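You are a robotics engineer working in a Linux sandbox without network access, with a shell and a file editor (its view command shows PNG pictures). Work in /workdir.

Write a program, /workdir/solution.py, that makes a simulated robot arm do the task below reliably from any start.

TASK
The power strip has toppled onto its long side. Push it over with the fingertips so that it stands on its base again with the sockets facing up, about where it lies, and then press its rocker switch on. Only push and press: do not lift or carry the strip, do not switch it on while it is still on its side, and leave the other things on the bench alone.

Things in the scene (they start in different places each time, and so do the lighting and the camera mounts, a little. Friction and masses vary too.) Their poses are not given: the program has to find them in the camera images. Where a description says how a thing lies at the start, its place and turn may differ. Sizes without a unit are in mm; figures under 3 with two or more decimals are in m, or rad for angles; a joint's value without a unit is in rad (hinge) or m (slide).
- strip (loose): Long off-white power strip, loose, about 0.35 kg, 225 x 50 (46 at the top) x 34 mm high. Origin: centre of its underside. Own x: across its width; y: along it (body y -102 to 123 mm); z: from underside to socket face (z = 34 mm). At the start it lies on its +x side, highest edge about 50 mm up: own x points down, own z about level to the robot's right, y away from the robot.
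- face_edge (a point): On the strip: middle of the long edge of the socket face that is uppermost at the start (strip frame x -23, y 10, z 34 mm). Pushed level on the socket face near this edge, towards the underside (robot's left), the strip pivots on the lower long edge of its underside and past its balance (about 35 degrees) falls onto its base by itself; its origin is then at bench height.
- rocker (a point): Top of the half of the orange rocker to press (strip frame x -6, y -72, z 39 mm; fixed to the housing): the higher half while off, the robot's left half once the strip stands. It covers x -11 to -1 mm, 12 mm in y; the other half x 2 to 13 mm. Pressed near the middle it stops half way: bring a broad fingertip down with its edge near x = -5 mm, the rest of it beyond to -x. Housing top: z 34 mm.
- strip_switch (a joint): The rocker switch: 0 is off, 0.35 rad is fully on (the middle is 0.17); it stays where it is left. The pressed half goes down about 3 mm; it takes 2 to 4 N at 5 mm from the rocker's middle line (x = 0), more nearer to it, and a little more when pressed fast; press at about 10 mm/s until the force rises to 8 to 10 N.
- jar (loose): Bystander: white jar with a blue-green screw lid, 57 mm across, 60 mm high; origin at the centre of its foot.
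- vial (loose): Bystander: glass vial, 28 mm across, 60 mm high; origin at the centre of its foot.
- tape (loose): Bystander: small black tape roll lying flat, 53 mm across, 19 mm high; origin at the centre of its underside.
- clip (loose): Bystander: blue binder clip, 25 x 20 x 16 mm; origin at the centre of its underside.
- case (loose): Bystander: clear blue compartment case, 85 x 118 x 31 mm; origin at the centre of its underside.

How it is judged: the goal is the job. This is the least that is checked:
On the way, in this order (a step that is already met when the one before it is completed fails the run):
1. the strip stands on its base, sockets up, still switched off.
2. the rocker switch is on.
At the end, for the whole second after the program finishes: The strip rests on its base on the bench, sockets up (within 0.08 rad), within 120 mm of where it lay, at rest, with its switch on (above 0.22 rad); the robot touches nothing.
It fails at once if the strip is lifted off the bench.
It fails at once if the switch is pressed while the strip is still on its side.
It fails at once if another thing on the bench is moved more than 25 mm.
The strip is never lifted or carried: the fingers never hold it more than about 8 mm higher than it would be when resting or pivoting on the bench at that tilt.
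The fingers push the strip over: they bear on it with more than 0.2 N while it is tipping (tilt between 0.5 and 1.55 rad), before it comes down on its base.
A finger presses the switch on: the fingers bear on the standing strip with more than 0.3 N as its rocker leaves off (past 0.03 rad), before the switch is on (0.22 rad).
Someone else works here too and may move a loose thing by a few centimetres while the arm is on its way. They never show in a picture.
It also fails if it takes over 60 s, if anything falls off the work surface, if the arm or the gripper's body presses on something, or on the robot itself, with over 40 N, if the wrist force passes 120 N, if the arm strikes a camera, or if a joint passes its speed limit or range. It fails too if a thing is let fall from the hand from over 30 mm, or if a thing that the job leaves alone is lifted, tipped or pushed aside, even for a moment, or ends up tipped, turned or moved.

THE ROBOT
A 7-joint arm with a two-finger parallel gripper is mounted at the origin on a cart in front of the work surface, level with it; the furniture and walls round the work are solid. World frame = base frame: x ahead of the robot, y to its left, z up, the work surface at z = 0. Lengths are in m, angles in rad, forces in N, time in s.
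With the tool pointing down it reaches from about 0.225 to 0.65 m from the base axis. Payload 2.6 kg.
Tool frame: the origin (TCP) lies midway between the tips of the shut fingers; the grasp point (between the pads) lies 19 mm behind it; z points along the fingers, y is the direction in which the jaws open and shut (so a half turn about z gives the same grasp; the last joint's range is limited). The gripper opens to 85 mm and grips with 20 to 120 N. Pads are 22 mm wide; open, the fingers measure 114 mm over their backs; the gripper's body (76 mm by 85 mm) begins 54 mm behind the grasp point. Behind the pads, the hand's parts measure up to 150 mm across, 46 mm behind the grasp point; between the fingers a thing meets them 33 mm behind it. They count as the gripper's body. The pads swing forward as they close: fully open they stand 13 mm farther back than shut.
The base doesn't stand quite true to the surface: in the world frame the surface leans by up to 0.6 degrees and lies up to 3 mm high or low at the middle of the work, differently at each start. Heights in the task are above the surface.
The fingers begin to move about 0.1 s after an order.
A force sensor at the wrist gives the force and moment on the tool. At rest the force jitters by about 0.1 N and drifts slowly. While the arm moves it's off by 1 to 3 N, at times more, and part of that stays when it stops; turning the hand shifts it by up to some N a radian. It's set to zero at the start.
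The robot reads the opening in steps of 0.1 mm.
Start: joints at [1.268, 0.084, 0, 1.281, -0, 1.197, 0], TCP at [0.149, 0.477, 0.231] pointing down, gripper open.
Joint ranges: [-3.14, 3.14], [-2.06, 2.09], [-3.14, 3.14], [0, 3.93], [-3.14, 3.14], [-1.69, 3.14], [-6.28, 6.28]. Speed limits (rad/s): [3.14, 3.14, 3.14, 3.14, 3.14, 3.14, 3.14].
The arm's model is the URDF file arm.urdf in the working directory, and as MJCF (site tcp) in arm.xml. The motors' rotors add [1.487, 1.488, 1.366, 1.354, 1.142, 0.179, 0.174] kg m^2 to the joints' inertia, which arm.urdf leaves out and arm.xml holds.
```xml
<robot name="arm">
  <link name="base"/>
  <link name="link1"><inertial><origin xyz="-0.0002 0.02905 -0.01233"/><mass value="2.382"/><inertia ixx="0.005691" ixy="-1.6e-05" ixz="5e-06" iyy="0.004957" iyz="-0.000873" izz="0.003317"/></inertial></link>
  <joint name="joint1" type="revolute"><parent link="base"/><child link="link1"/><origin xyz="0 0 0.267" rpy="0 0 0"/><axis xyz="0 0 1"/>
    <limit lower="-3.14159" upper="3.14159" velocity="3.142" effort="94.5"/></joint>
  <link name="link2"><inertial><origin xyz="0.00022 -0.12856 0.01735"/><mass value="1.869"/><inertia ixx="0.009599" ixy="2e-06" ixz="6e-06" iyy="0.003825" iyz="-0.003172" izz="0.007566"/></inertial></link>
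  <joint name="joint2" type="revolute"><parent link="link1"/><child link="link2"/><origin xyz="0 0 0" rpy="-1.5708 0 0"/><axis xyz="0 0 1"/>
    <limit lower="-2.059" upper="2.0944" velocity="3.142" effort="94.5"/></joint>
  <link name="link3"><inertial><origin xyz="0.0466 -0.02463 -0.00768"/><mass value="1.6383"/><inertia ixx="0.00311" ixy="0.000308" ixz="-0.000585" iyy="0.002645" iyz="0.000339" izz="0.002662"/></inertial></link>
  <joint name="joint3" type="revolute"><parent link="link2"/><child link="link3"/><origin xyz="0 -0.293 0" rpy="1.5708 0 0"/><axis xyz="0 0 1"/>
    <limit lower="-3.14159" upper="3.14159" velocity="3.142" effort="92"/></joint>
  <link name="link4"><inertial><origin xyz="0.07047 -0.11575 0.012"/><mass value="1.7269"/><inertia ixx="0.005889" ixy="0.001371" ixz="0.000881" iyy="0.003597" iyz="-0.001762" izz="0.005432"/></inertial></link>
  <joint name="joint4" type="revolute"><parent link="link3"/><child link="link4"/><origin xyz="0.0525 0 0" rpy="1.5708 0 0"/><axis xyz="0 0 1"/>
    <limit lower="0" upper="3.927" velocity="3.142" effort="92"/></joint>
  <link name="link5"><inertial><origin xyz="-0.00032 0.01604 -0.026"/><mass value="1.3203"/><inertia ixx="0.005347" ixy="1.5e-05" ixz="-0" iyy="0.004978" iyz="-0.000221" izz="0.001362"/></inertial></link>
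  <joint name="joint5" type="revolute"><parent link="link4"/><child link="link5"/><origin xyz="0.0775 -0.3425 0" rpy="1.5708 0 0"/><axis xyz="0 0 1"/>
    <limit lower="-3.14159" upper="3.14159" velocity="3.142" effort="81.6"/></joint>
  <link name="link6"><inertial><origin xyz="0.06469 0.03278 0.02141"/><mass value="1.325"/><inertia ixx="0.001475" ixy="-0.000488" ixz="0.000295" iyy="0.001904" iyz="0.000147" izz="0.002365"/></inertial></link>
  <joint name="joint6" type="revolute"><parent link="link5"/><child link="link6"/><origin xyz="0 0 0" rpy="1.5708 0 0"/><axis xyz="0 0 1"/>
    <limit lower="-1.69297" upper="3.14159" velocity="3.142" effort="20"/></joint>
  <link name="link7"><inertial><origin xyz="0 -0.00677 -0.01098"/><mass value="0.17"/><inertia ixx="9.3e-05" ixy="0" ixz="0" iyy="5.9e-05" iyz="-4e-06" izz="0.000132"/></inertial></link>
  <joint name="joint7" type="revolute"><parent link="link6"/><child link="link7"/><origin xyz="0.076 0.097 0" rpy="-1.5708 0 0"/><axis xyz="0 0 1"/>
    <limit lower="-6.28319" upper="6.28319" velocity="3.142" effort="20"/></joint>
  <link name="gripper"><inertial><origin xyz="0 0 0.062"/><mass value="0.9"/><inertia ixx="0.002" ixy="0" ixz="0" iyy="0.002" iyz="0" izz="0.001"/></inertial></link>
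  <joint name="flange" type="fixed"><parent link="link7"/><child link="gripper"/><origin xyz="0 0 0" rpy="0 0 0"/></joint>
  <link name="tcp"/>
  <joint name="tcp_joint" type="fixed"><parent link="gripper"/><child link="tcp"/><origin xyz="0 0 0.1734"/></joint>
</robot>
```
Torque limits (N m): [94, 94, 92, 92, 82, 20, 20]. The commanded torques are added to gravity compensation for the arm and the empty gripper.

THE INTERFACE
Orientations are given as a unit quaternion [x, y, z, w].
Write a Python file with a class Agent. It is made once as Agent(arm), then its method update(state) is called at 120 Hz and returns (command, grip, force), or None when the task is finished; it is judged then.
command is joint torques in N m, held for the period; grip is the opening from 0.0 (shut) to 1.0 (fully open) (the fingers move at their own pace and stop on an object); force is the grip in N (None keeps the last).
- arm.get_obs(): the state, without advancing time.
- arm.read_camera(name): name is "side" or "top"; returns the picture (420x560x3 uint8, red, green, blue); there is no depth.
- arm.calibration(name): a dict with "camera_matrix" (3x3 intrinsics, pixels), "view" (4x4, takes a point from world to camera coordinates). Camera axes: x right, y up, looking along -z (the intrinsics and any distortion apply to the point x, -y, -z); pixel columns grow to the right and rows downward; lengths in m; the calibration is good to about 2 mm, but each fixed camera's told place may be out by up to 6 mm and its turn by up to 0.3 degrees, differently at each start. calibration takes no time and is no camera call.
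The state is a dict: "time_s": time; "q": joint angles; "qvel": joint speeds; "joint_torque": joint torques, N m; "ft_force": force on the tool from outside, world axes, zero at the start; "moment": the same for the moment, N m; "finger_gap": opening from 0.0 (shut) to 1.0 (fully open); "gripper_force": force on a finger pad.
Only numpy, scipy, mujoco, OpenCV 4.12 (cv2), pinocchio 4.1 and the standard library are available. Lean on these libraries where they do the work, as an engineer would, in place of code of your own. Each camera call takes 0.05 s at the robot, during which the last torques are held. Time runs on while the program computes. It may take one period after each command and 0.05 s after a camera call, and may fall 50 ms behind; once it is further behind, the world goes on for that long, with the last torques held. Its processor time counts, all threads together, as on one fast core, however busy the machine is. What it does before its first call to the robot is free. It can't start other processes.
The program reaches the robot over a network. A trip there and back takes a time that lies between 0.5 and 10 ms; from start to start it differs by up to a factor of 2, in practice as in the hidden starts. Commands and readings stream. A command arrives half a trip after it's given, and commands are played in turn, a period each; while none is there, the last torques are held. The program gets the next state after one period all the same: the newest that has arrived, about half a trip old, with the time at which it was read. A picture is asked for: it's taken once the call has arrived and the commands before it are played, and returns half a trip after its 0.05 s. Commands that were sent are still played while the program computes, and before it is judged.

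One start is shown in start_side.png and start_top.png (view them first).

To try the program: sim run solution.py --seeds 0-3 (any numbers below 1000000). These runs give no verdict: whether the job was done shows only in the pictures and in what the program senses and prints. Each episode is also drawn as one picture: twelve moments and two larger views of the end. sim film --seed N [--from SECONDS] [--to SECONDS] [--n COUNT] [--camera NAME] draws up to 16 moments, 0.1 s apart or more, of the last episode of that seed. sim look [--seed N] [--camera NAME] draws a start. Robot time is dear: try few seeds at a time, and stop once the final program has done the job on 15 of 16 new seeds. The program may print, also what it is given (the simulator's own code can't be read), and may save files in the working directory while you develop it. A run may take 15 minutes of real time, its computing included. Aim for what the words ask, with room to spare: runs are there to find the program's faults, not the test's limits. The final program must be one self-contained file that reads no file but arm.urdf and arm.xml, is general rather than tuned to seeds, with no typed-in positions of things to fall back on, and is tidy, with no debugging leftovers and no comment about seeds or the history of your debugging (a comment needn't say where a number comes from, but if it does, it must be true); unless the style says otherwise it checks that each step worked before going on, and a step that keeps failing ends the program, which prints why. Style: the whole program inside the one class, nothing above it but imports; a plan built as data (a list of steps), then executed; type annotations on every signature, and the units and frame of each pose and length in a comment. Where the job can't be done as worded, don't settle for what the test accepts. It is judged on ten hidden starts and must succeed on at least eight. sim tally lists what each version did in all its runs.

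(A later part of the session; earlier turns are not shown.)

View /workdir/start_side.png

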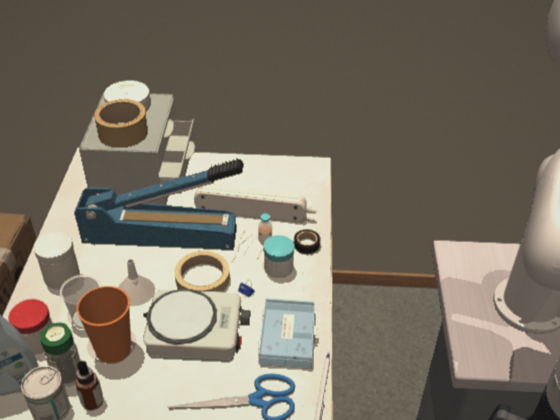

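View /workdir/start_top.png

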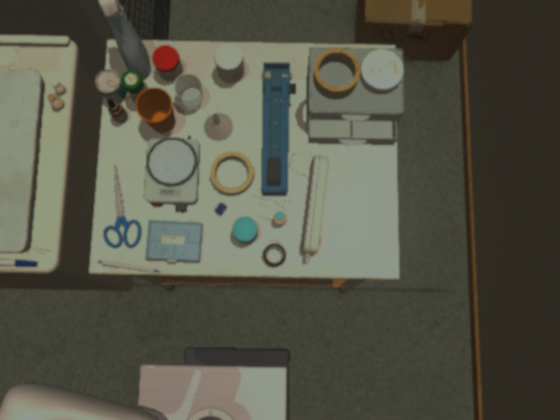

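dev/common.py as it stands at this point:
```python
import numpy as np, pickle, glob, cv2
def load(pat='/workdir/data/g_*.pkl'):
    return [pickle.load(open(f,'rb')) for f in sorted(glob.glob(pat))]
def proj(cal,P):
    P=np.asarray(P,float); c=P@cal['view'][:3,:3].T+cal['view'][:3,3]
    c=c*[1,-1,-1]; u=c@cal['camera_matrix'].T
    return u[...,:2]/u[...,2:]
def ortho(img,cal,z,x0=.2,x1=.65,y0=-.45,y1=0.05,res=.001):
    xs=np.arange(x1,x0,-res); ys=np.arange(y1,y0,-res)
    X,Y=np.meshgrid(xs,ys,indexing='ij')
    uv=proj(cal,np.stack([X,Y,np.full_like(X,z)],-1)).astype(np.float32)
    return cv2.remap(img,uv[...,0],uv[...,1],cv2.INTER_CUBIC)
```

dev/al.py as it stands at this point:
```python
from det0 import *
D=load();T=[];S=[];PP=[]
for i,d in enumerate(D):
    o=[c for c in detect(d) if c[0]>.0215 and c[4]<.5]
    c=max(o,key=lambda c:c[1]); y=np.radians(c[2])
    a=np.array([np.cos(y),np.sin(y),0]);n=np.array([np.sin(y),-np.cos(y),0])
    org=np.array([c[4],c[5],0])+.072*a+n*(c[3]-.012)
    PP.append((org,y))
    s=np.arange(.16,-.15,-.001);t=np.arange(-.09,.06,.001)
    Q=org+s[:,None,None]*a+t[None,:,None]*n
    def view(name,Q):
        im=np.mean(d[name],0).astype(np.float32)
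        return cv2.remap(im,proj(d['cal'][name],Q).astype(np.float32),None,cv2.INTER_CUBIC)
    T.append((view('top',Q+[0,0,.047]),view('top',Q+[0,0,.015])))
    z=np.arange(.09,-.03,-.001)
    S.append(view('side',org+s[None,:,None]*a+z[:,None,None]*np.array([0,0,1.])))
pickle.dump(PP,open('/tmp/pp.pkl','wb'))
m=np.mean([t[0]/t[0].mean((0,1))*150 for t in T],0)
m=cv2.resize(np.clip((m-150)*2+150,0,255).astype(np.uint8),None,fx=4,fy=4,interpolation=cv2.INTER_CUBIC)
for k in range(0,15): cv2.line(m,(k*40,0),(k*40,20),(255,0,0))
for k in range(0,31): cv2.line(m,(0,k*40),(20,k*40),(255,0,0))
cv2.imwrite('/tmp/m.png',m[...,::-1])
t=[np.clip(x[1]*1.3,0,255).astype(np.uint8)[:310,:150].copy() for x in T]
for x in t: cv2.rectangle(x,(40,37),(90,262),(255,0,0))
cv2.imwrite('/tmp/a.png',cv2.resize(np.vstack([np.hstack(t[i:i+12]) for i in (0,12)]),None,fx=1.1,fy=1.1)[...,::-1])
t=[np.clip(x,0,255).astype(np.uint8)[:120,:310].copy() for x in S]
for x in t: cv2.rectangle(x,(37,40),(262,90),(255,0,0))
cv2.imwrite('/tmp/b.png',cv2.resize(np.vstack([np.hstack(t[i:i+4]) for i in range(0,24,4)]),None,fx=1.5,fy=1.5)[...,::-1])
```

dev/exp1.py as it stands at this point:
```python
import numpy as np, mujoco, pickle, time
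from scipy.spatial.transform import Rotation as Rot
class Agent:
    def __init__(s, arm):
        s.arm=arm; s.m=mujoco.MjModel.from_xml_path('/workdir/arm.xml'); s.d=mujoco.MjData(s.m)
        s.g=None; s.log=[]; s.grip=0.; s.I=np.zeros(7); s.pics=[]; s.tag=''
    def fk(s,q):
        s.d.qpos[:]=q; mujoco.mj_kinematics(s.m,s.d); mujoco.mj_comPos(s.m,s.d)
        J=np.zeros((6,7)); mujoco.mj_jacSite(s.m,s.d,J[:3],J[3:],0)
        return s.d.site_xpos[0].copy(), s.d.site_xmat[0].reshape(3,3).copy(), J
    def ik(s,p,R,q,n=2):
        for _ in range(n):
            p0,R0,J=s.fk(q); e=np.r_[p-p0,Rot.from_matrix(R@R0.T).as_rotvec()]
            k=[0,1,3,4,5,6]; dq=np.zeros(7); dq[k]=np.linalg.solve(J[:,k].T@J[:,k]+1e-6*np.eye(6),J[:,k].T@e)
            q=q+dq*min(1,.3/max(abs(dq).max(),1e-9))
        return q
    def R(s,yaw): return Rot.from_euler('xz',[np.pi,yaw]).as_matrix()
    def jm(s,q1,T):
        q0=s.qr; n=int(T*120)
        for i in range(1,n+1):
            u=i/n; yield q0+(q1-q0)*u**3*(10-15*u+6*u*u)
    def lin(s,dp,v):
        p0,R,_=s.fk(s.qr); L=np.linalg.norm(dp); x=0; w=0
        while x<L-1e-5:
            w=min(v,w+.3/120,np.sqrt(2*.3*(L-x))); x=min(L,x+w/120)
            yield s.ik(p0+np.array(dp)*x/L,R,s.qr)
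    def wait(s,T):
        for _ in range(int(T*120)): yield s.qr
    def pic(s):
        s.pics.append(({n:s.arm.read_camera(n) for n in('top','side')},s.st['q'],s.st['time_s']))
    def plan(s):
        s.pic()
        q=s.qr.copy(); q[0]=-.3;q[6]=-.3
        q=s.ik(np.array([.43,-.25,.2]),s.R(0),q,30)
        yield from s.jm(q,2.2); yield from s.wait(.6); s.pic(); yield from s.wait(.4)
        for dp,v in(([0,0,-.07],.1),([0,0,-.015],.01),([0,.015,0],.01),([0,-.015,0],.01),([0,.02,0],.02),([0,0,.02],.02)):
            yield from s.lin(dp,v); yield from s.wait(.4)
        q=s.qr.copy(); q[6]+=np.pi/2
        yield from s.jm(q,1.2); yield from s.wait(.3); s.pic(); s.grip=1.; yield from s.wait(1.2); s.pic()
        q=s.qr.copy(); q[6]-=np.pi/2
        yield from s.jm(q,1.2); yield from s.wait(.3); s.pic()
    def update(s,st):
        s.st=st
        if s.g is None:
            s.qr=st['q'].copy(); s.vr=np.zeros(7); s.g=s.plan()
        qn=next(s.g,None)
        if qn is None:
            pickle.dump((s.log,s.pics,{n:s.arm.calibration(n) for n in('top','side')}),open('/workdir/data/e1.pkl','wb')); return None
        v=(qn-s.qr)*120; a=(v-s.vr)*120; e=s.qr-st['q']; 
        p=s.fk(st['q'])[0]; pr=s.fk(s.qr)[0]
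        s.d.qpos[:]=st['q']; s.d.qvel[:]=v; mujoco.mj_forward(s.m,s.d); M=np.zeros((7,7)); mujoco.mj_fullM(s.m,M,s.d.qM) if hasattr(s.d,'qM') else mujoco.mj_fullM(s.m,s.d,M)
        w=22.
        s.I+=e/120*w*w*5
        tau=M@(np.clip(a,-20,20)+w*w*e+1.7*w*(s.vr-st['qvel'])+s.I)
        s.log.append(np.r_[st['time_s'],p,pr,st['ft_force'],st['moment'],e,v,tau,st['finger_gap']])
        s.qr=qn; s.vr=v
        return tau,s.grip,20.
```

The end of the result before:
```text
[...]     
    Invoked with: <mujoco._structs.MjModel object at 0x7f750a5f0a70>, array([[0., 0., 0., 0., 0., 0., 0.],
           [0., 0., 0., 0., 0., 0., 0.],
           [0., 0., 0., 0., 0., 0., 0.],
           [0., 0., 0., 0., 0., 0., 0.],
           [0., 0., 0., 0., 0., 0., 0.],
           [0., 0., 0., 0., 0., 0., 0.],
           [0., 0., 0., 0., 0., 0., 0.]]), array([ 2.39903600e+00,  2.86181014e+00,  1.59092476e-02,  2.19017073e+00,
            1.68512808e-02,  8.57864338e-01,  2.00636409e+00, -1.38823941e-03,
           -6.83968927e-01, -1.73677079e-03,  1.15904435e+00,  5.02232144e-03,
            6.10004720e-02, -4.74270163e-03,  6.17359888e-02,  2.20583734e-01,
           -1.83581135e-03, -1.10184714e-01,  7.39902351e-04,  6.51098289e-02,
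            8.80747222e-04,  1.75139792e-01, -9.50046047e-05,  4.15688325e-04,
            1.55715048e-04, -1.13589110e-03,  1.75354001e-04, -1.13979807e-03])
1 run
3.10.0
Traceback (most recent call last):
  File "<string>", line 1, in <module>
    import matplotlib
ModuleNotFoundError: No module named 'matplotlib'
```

```bash
cd /workdir; sed -i "s/mujoco.mj_fullM(s.m,M,s.d.qM) if hasattr(s.d,'qM') else //" dev/exp1.py; sim run dev/exp1.py --seeds 0
cat >> dev/common.py <<'E'
def plot(t,panels,fn,W=1800,H=230):
    out=[]
    cols=[(0,0,220),(0,150,0),(220,0,0),(0,160,200),(200,0,200),(150,150,0),(0,0,0)]
    for name,Y in panels:
        Y=np.asarray(Y).reshape(len(t),-1); im=np.full((H,W,3),255,np.uint8); lo,hi=np.nanmin(Y),np.nanmax(Y)+1e-9
        X=(t-t[0])/(t[-1]-t[0])*(W-70)+60
        for v in np.linspace(lo,hi,6):
            y=int(H-15-(v-lo)/(hi-lo)*(H-30)); cv2.line(im,(60,y),(W,y),(225,)*3); cv2.putText(im,'%.3g'%v,(0,y+4),0,.4,(0,0,0))
        for v in np.arange(np.ceil(t[0]),t[-1],1):
            x=int((v-t[0])/(t[-1]-t[0])*(W-70)+60); cv2.line(im,(x,0),(x,H),(225,)*3); cv2.putText(im,'%g'%v,(x,H-2),0,.4,(0,0,0))
        for k in range(Y.shape[1]):
            cv2.polylines(im,[np.c_[X,H-15-(Y[:,k]-lo)/(hi-lo)*(H-30)].astype(np.int32)],False,cols[k%7])
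        cv2.putText(im,name,(70,14),0,.5,(0,0,0)); out.append(im)
    cv2.imwrite(fn,np.vstack(out))
E
cd dev; python -c "
from common import *
L,P,C=pickle.load(open('../data/e1.pkl','rb'));L=np.array(L)
plot(L[:,0],[('p',L[:,1:4]),('err mm',1e3*(L[:,4:7]-L[:,1:4])),('F',L[:,7:10]),('M',L[:,10:13]),('e',L[:,13:20]),('tau',L[:,27:34])],'/tmp/a.png')
cv2.imwrite('/tmp/b.png',np.vstack([np.hstack([cv2.resize(p[0]['side'][20:260,190:350],None,fx=2.4,fy=2.4,interpolation=cv2.INTER_CUBIC) for p in P]),np.hstack([cv2.resize(p[0]['top'][100:340,250:410],None,fx=2.4,fy=2.4,interpolation=cv2.INTER_CUBIC) for p in P])])[...,::-1])
"
```

View /tmp/a.png

View /tmp/b.png

```text
seed 0: stopped at 15.22 s: the arm or the gripper's body pressed on something with over 40 N (gripper body/arm wrist3 on worktop_c1) (15.22 s)
  peaks (forces smoothed over 0.04 s; joint_speed as a share of its limit): {'wrist_N': 117.18, 'joint_speed': 1.06}
seed 0 drawn, picture: /workdir/pics/film_26_0.png
1 run
Traceback (most recent call last):
  File "<string>", line 3, in <module>
    L,P,C=pickle.load(open('../data/e1.pkl','rb'));L=np.array(L)
                      ~~~~^^^^^^^^^^^^^^^^^^^^^^^
FileNotFoundError: [Errno 2] No such file or directory: '../data/e1.pkl'
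```

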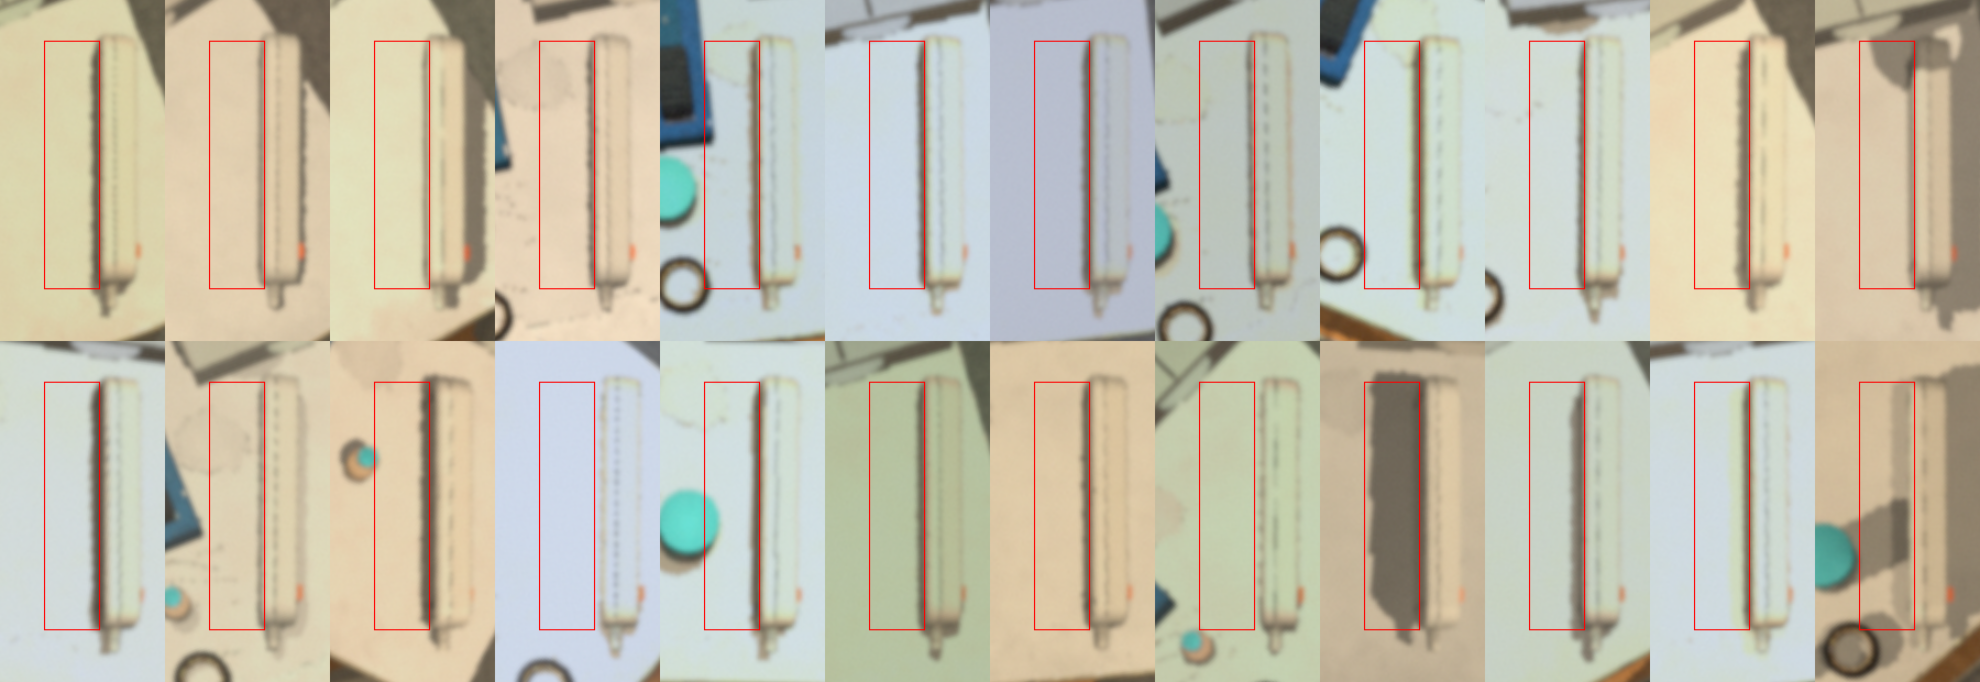

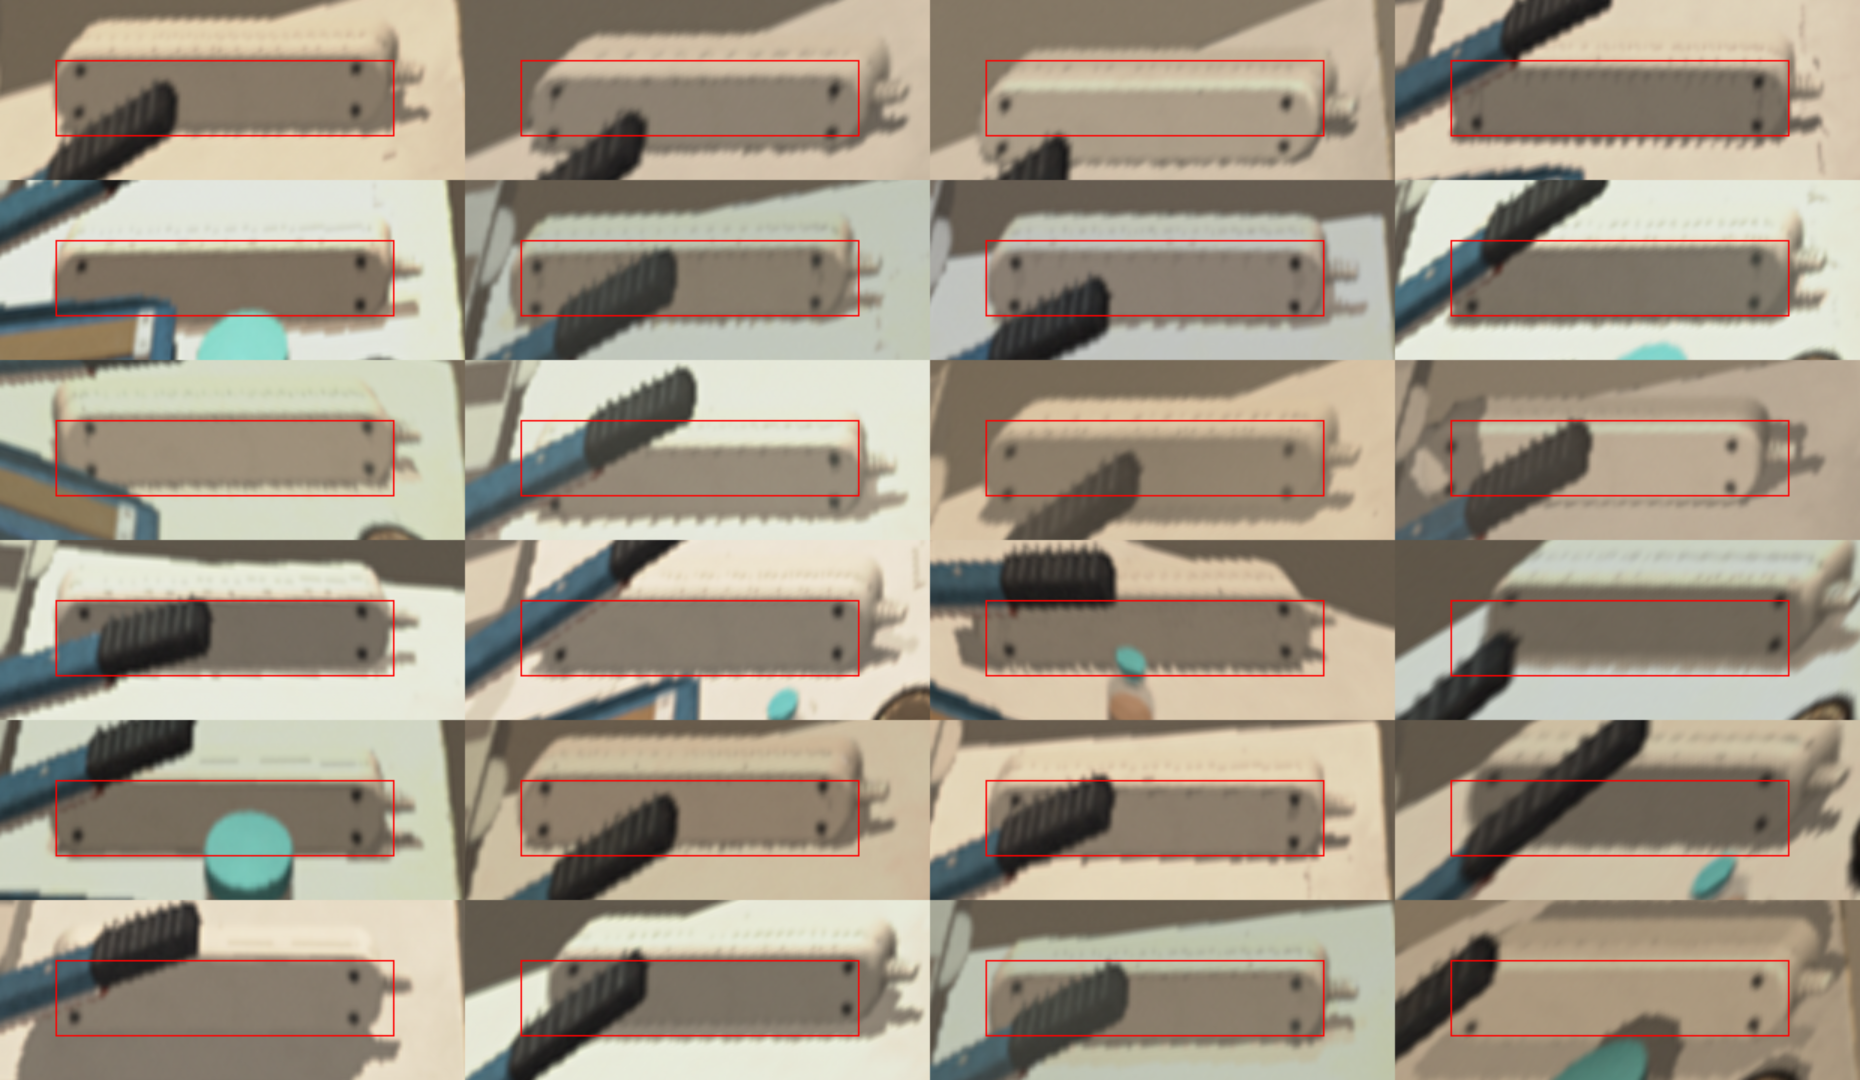

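View /workdir/pics/film_26_0.png

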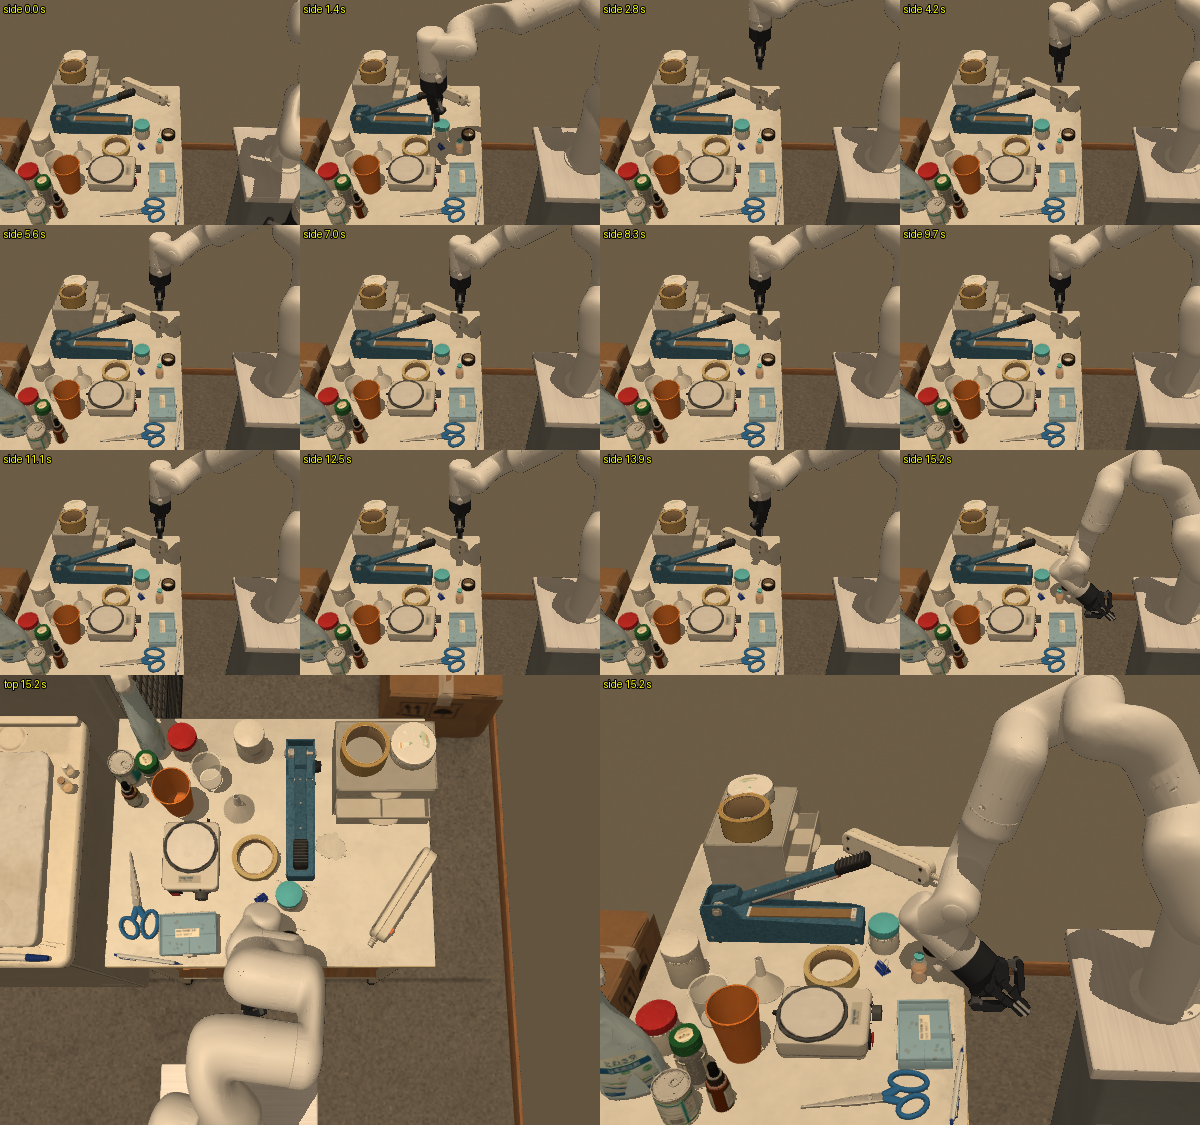

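```bash
cd /workdir; python - <<'E'
s=open('dev/exp1.py').read()
s=s.replace("if qn is None:","if qn is None or abs(s.qr-st['q']).max()>.03:").replace("w=22.","w=16.").replace("w*w*5","w*w*4")
s=s.replace("([0,-.015,0],.01),","").replace("yield from s.wait(.4)\n        q=","yield from s.wait(.3)\n        q=")
open('dev/exp1.py','w').write(s)
E
sim run dev/exp1.py --seeds 0; cd dev; cat > p1.py <<'E'
from common import *
L,P,C=pickle.load(open('../data/e1.pkl','rb'));L=np.array(L)
plot(L[:,0],[('p',L[:,1:4]),('err mm',1e3*(L[:,4:7]-L[:,1:4])),('F',L[:,7:10]),('M',L[:,10:13]),('e',L[:,13:20]),('tau',L[:,27:34])],'/tmp/a.png')
cv2.imwrite('/tmp/b.png',np.vstack([np.hstack([cv2.resize(p[0]['side'][20:260,190:350],None,fx=2.4,fy=2.4,interpolation=cv2.INTER_CUBIC) for p in P]),np.hstack([cv2.resize(p[0]['top'][100:340,250:410],None,fx=2.4,fy=2.4,interpolation=cv2.INTER_CUBIC) for p in P])])[...,::-1])
E
python p1.py
```

View /tmp/a.png

View /tmp/b.png

```text
seed 0: ran (16.93 s)
  peaks (forces smoothed over 0.04 s; joint_speed as a share of its limit): {'wrist_N': 1.27, 'joint_speed': 0.78}
seed 0 drawn, picture: /workdir/pics/film_27_0.png
1 run
```

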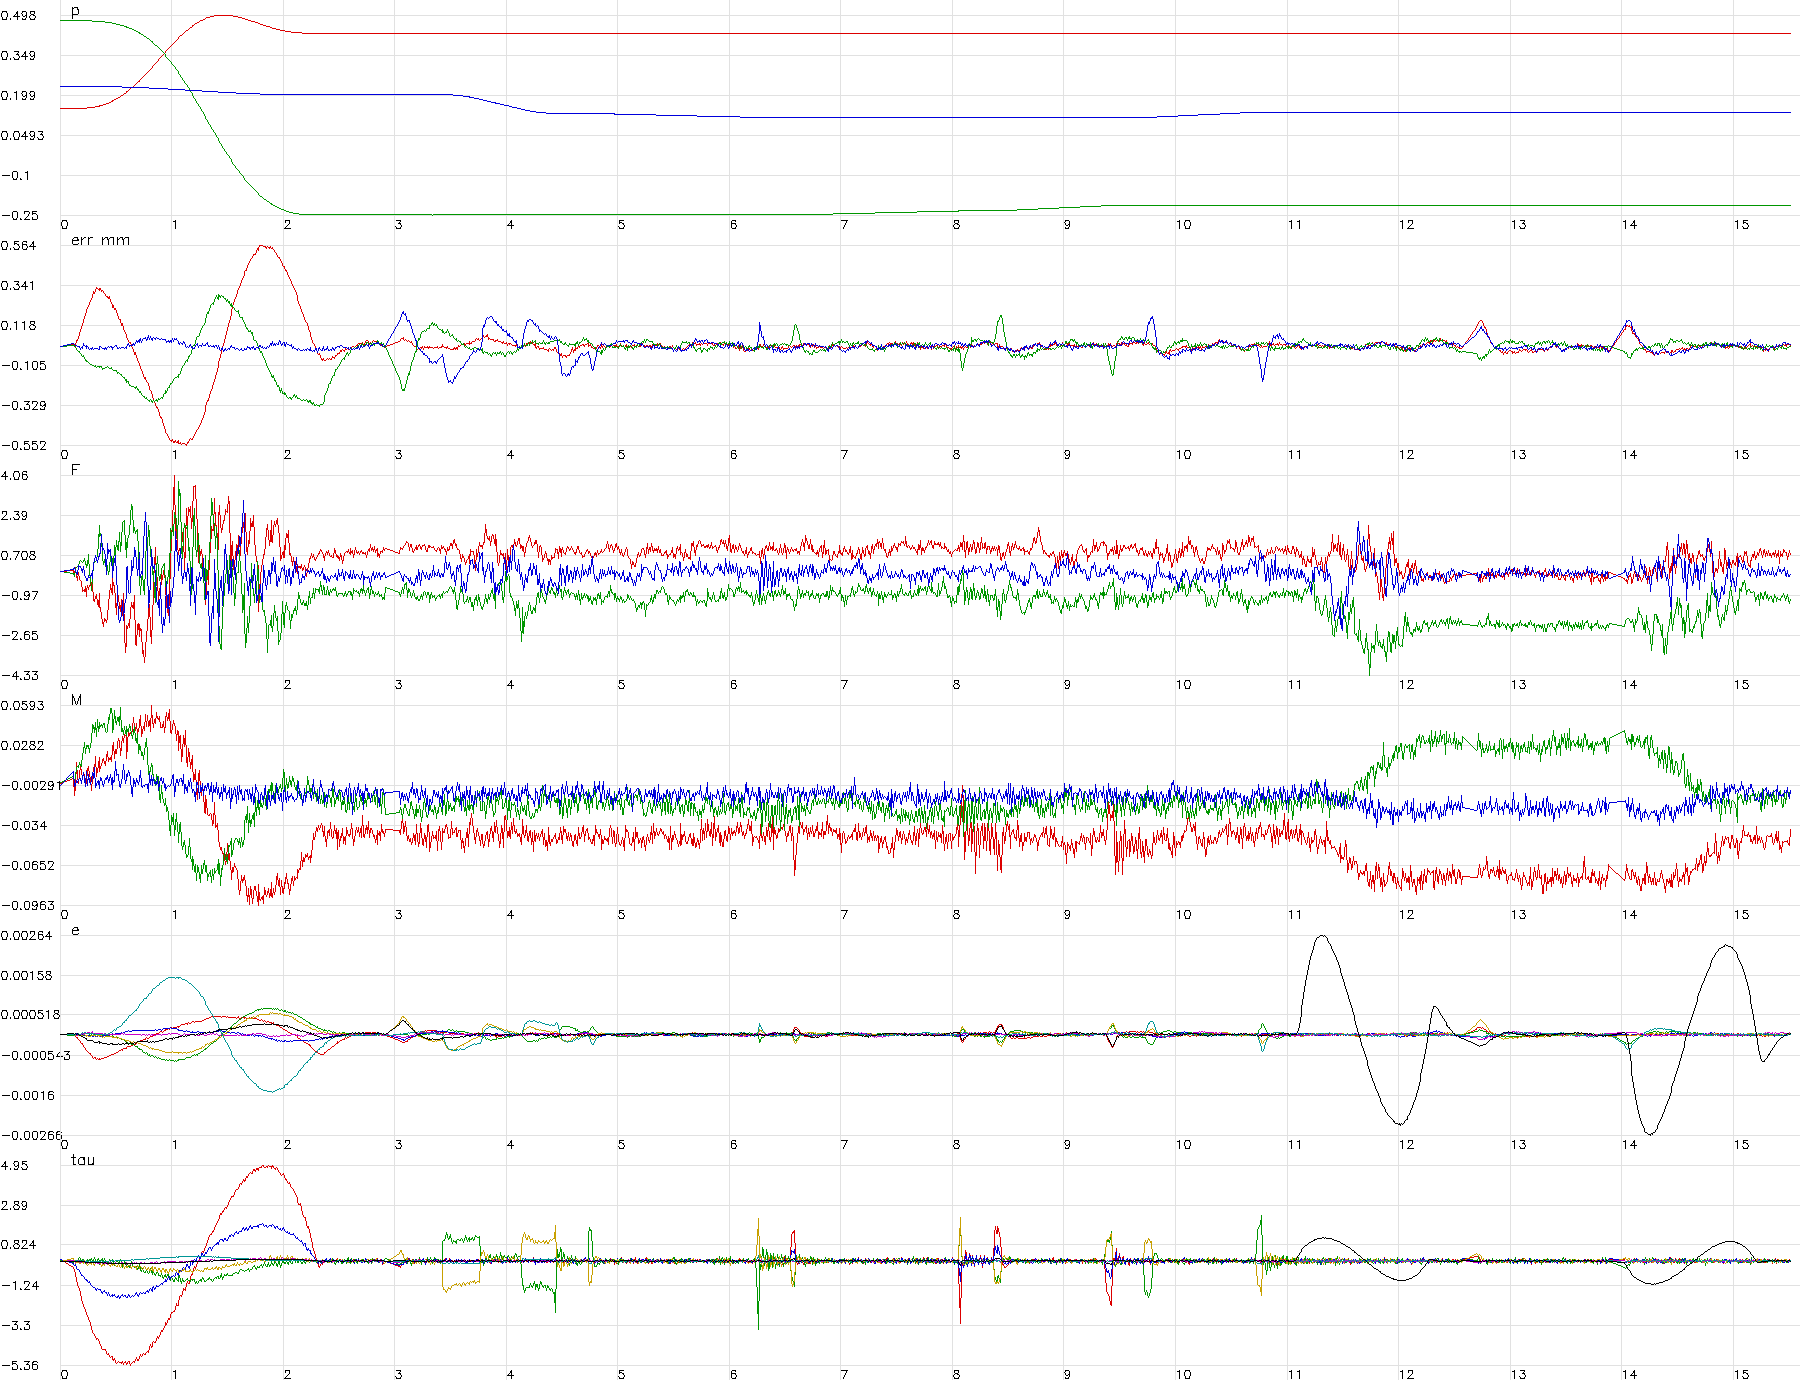

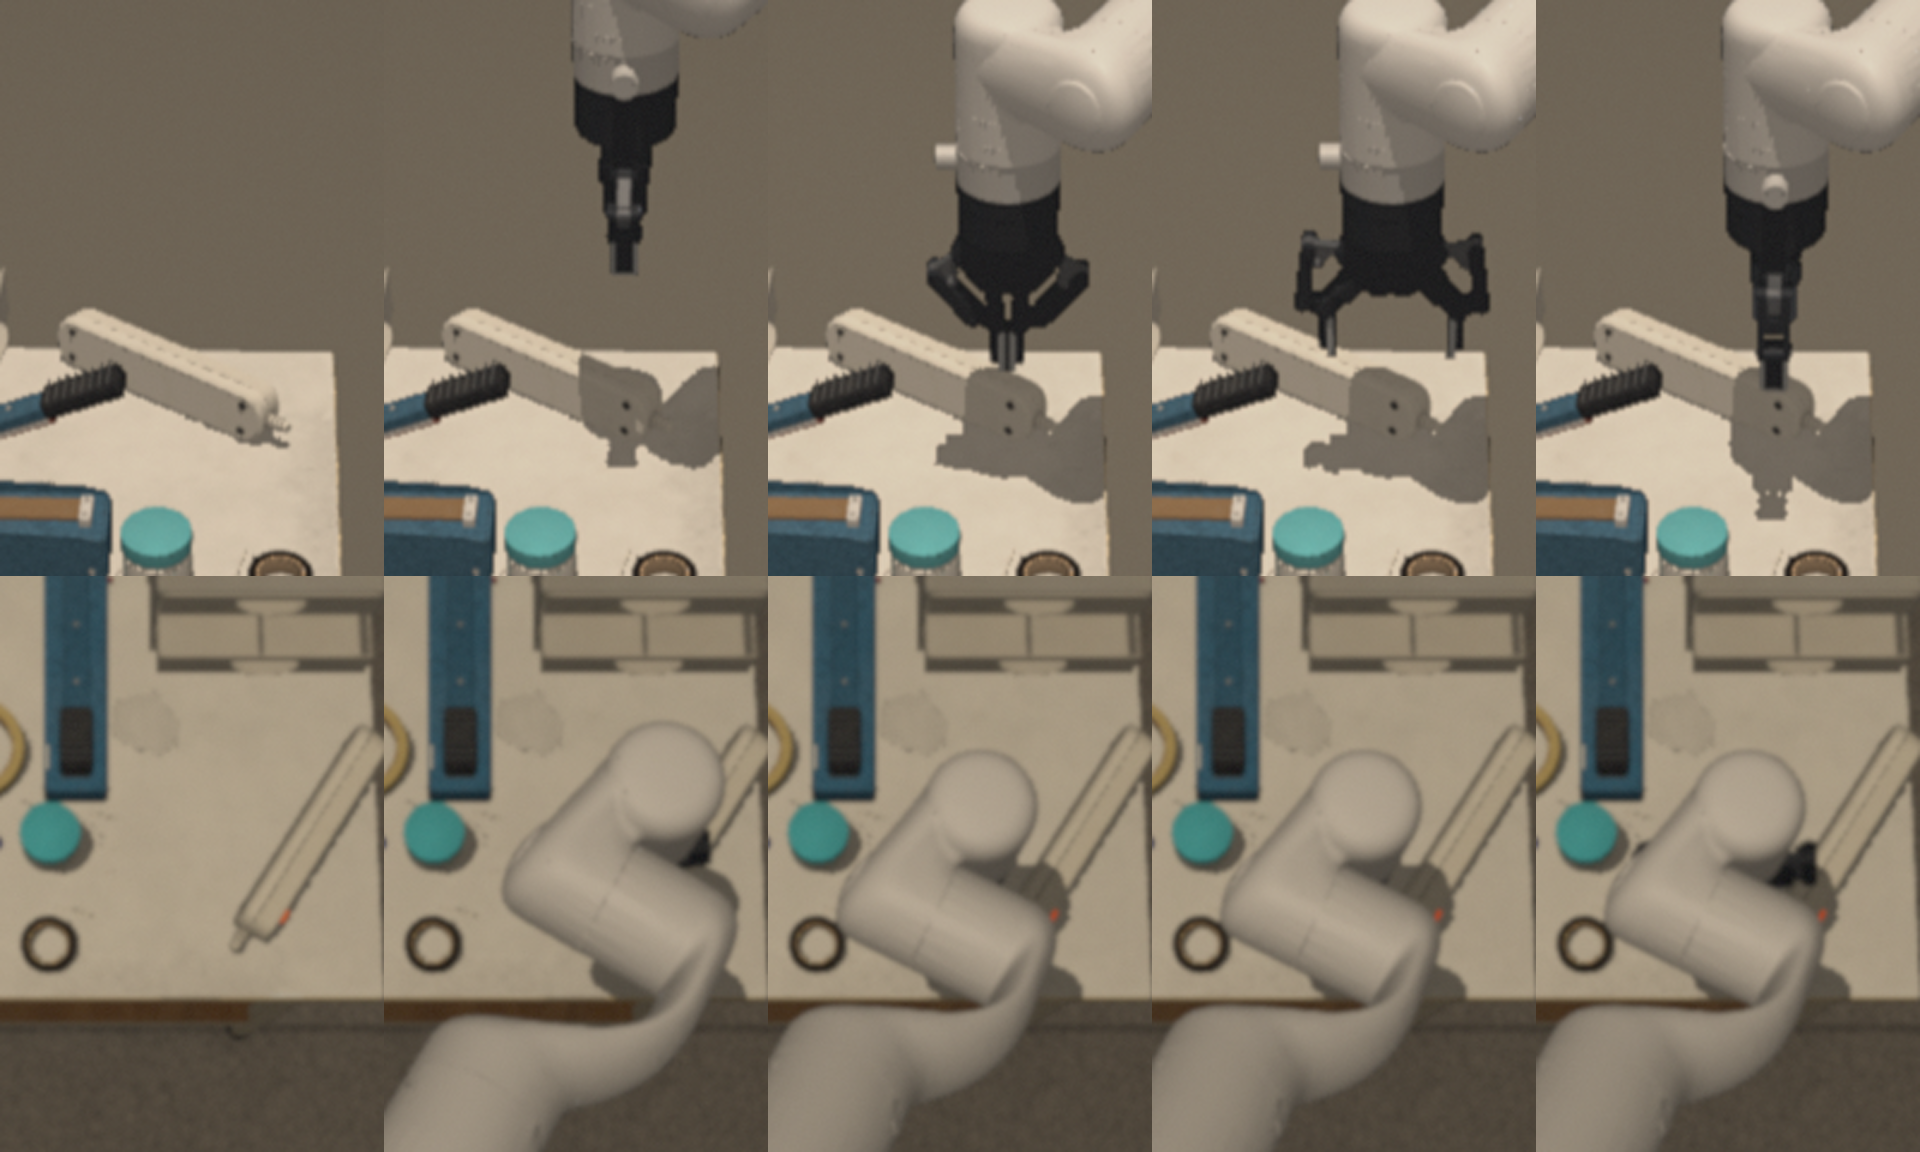

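```bash
cd /workdir/dev; python -c "
from common import *
L,P,C=pickle.load(open('../data/e1.pkl','rb'));L=np.array(L)
k=(L[:,0]>8.0)&(L[:,0]<8.38)
np.set_printoptions(precision=2,suppress=True,linewidth=200)
print(np.c_[L[k,0]*120,L[k,27:34]])
k=(L[:,0]>6.9)&(L[:,0]<8)
print(L[k,7:13].std(0)*[1,1,1,100,100,100], L[k,27:34].std(0))
"
```

```text
[[ 961.      0.05    0.03    0.06    0.01    0.02   -0.      0.01]
 [ 962.     -0.17   -0.16   -0.13    0.08    0.     -0.01    0.01]
 [ 963.     -0.01   -0.09   -0.03    0.02    0.01   -0.      0.01]
 [ 964.      0.02   -0.02    0.05   -0.03   -0.05    0.      0.  ]
 [ 965.     -0.05   -0.14   -0.06    0.09   -0.01   -0.01    0.  ]
 [ 966.     -0.04   -0.01   -0.07    0.      0.06   -0.01    0.  ]
 [ 967.     -0.68    0.42   -0.23    0.43   -0.01    0.     -0.05]
 [ 968.     -1.62    1.1    -0.5     1.16   -0.08    0.01   -0.12]
 [ 969.     -3.21    2.11   -1.07    2.25   -0.05   -0.01   -0.23]
 [ 970.     -0.58    0.46   -0.11    0.49   -0.02   -0.01   -0.05]
 [ 971.      0.06    0.      0.04    0.      0.04   -0.01    0.  ]
 [ 972.     -0.22   -0.06   -0.33   -0.16    0.02    0.      0.01]
 [ 973.     -0.01   -0.09   -0.17   -0.16   -0.01    0.02    0.02]
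 [ 974.      0.54   -0.04    0.34   -0.12    0.     -0.01    0.01]
 [ 975.      0.38   -0.21    0.23   -0.07   -0.     -0.      0.01]
 [ 976.     -0.12   -0.04   -0.28   -0.11    0.05    0.01    0.01]
 [ 977.      0.02   -0.12   -0.06   -0.05    0.01   -0.      0.01]
 [ 978.      0.37   -0.07    0.32   -0.09    0.02   -0.      0.01]
 [ 979.      0.27   -0.03    0.23   -0.05    0.02   -0.01    0.  ]
 [ 980.     -0.25   -0.07   -0.25   -0.04    0.01   -0.01   -0.  ]
 [ 981.     -0.05    0.11   -0.05   -0.07    0.02    0.02   -0.  ]
 [ 982.      0.3    -0.      0.23   -0.12    0.03    0.01    0.01]
 [ 983.      0.03    0.03    0.09   -0.05   -0.02    0.01    0.  ]
 [ 984.     -0.29    0.01   -0.24   -0.03   -0.01   -0.      0.01]
 [ 985.      0.     -0.08    0.02    0.04   -0.02    0.     -0.  ]
 [ 986.      0.22    0.12    0.28   -0.03   -0.      0.01   -0.  ]
 [ 987.      0.02   -0.     -0.02    0.03    0.03   -0.      0.  ]
 [ 988.     -0.19   -0.04   -0.19    0.08    0.     -0.01   -0.  ]
 [ 989.      0.04   -0.06    0.03   -0.02   -0.02    0.01   -0.  ]
 [ 990.      0.3    -0.01    0.21   -0.01   -0.02   -0.01   -0.01]
 [ 991.      0.01   -0.07    0.01   -0.02   -0.03   -0.01    0.  ]
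 [ 992.     -0.31   -0.01   -0.24    0.08    0.01   -0.01   -0.  ]
 [ 993.     -0.03    0.06    0.03   -0.03   -0.01    0.01   -0.  ]
 [ 994.      0.26   -0.03    0.24   -0.01    0.01    0.      0.  ]
 [ 995.     -0.06   -0.07   -0.08   -0.03   -0.01    0.01    0.  ]
 [ 996.     -0.14   -0.12   -0.14    0.09   -0.03   -0.     -0.  ]
 [ 997.      0.15    0.01    0.14    0.05    0.     -0.     -0.  ]
 [ 998.      0.17    0.04    0.13    0.03   -0.04    0.     -0.  ]
 [ 999.     -0.1     0.07   -0.13    0.03   -0.01   -0.     -0.  ]
 [1000.     -0.18   -0.07   -0.2     0.03    0.01   -0.01    0.01]
 [1001.     -0.05   -0.05   -0.     -0.03   -0.02   -0.      0.  ]
 [1002.      0.17    0.07    0.13   -0.06    0.04   -0.     -0.  ]
 [1003.      0.01   -0.1    -0.05    0.     -0.03   -0.01    0.  ]
 [1004.     -0.05   -0.06   -0.09    0.04   -0.01   -0.      0.  ]
 [1005.      1.43   -0.76    0.61   -0.93    0.04    0.01    0.1 ]]
[0.22 0.2  0.21 0.54 0.62 0.46] [0.08 0.09 0.07 0.06 0.03 0.01 0.  ]
```

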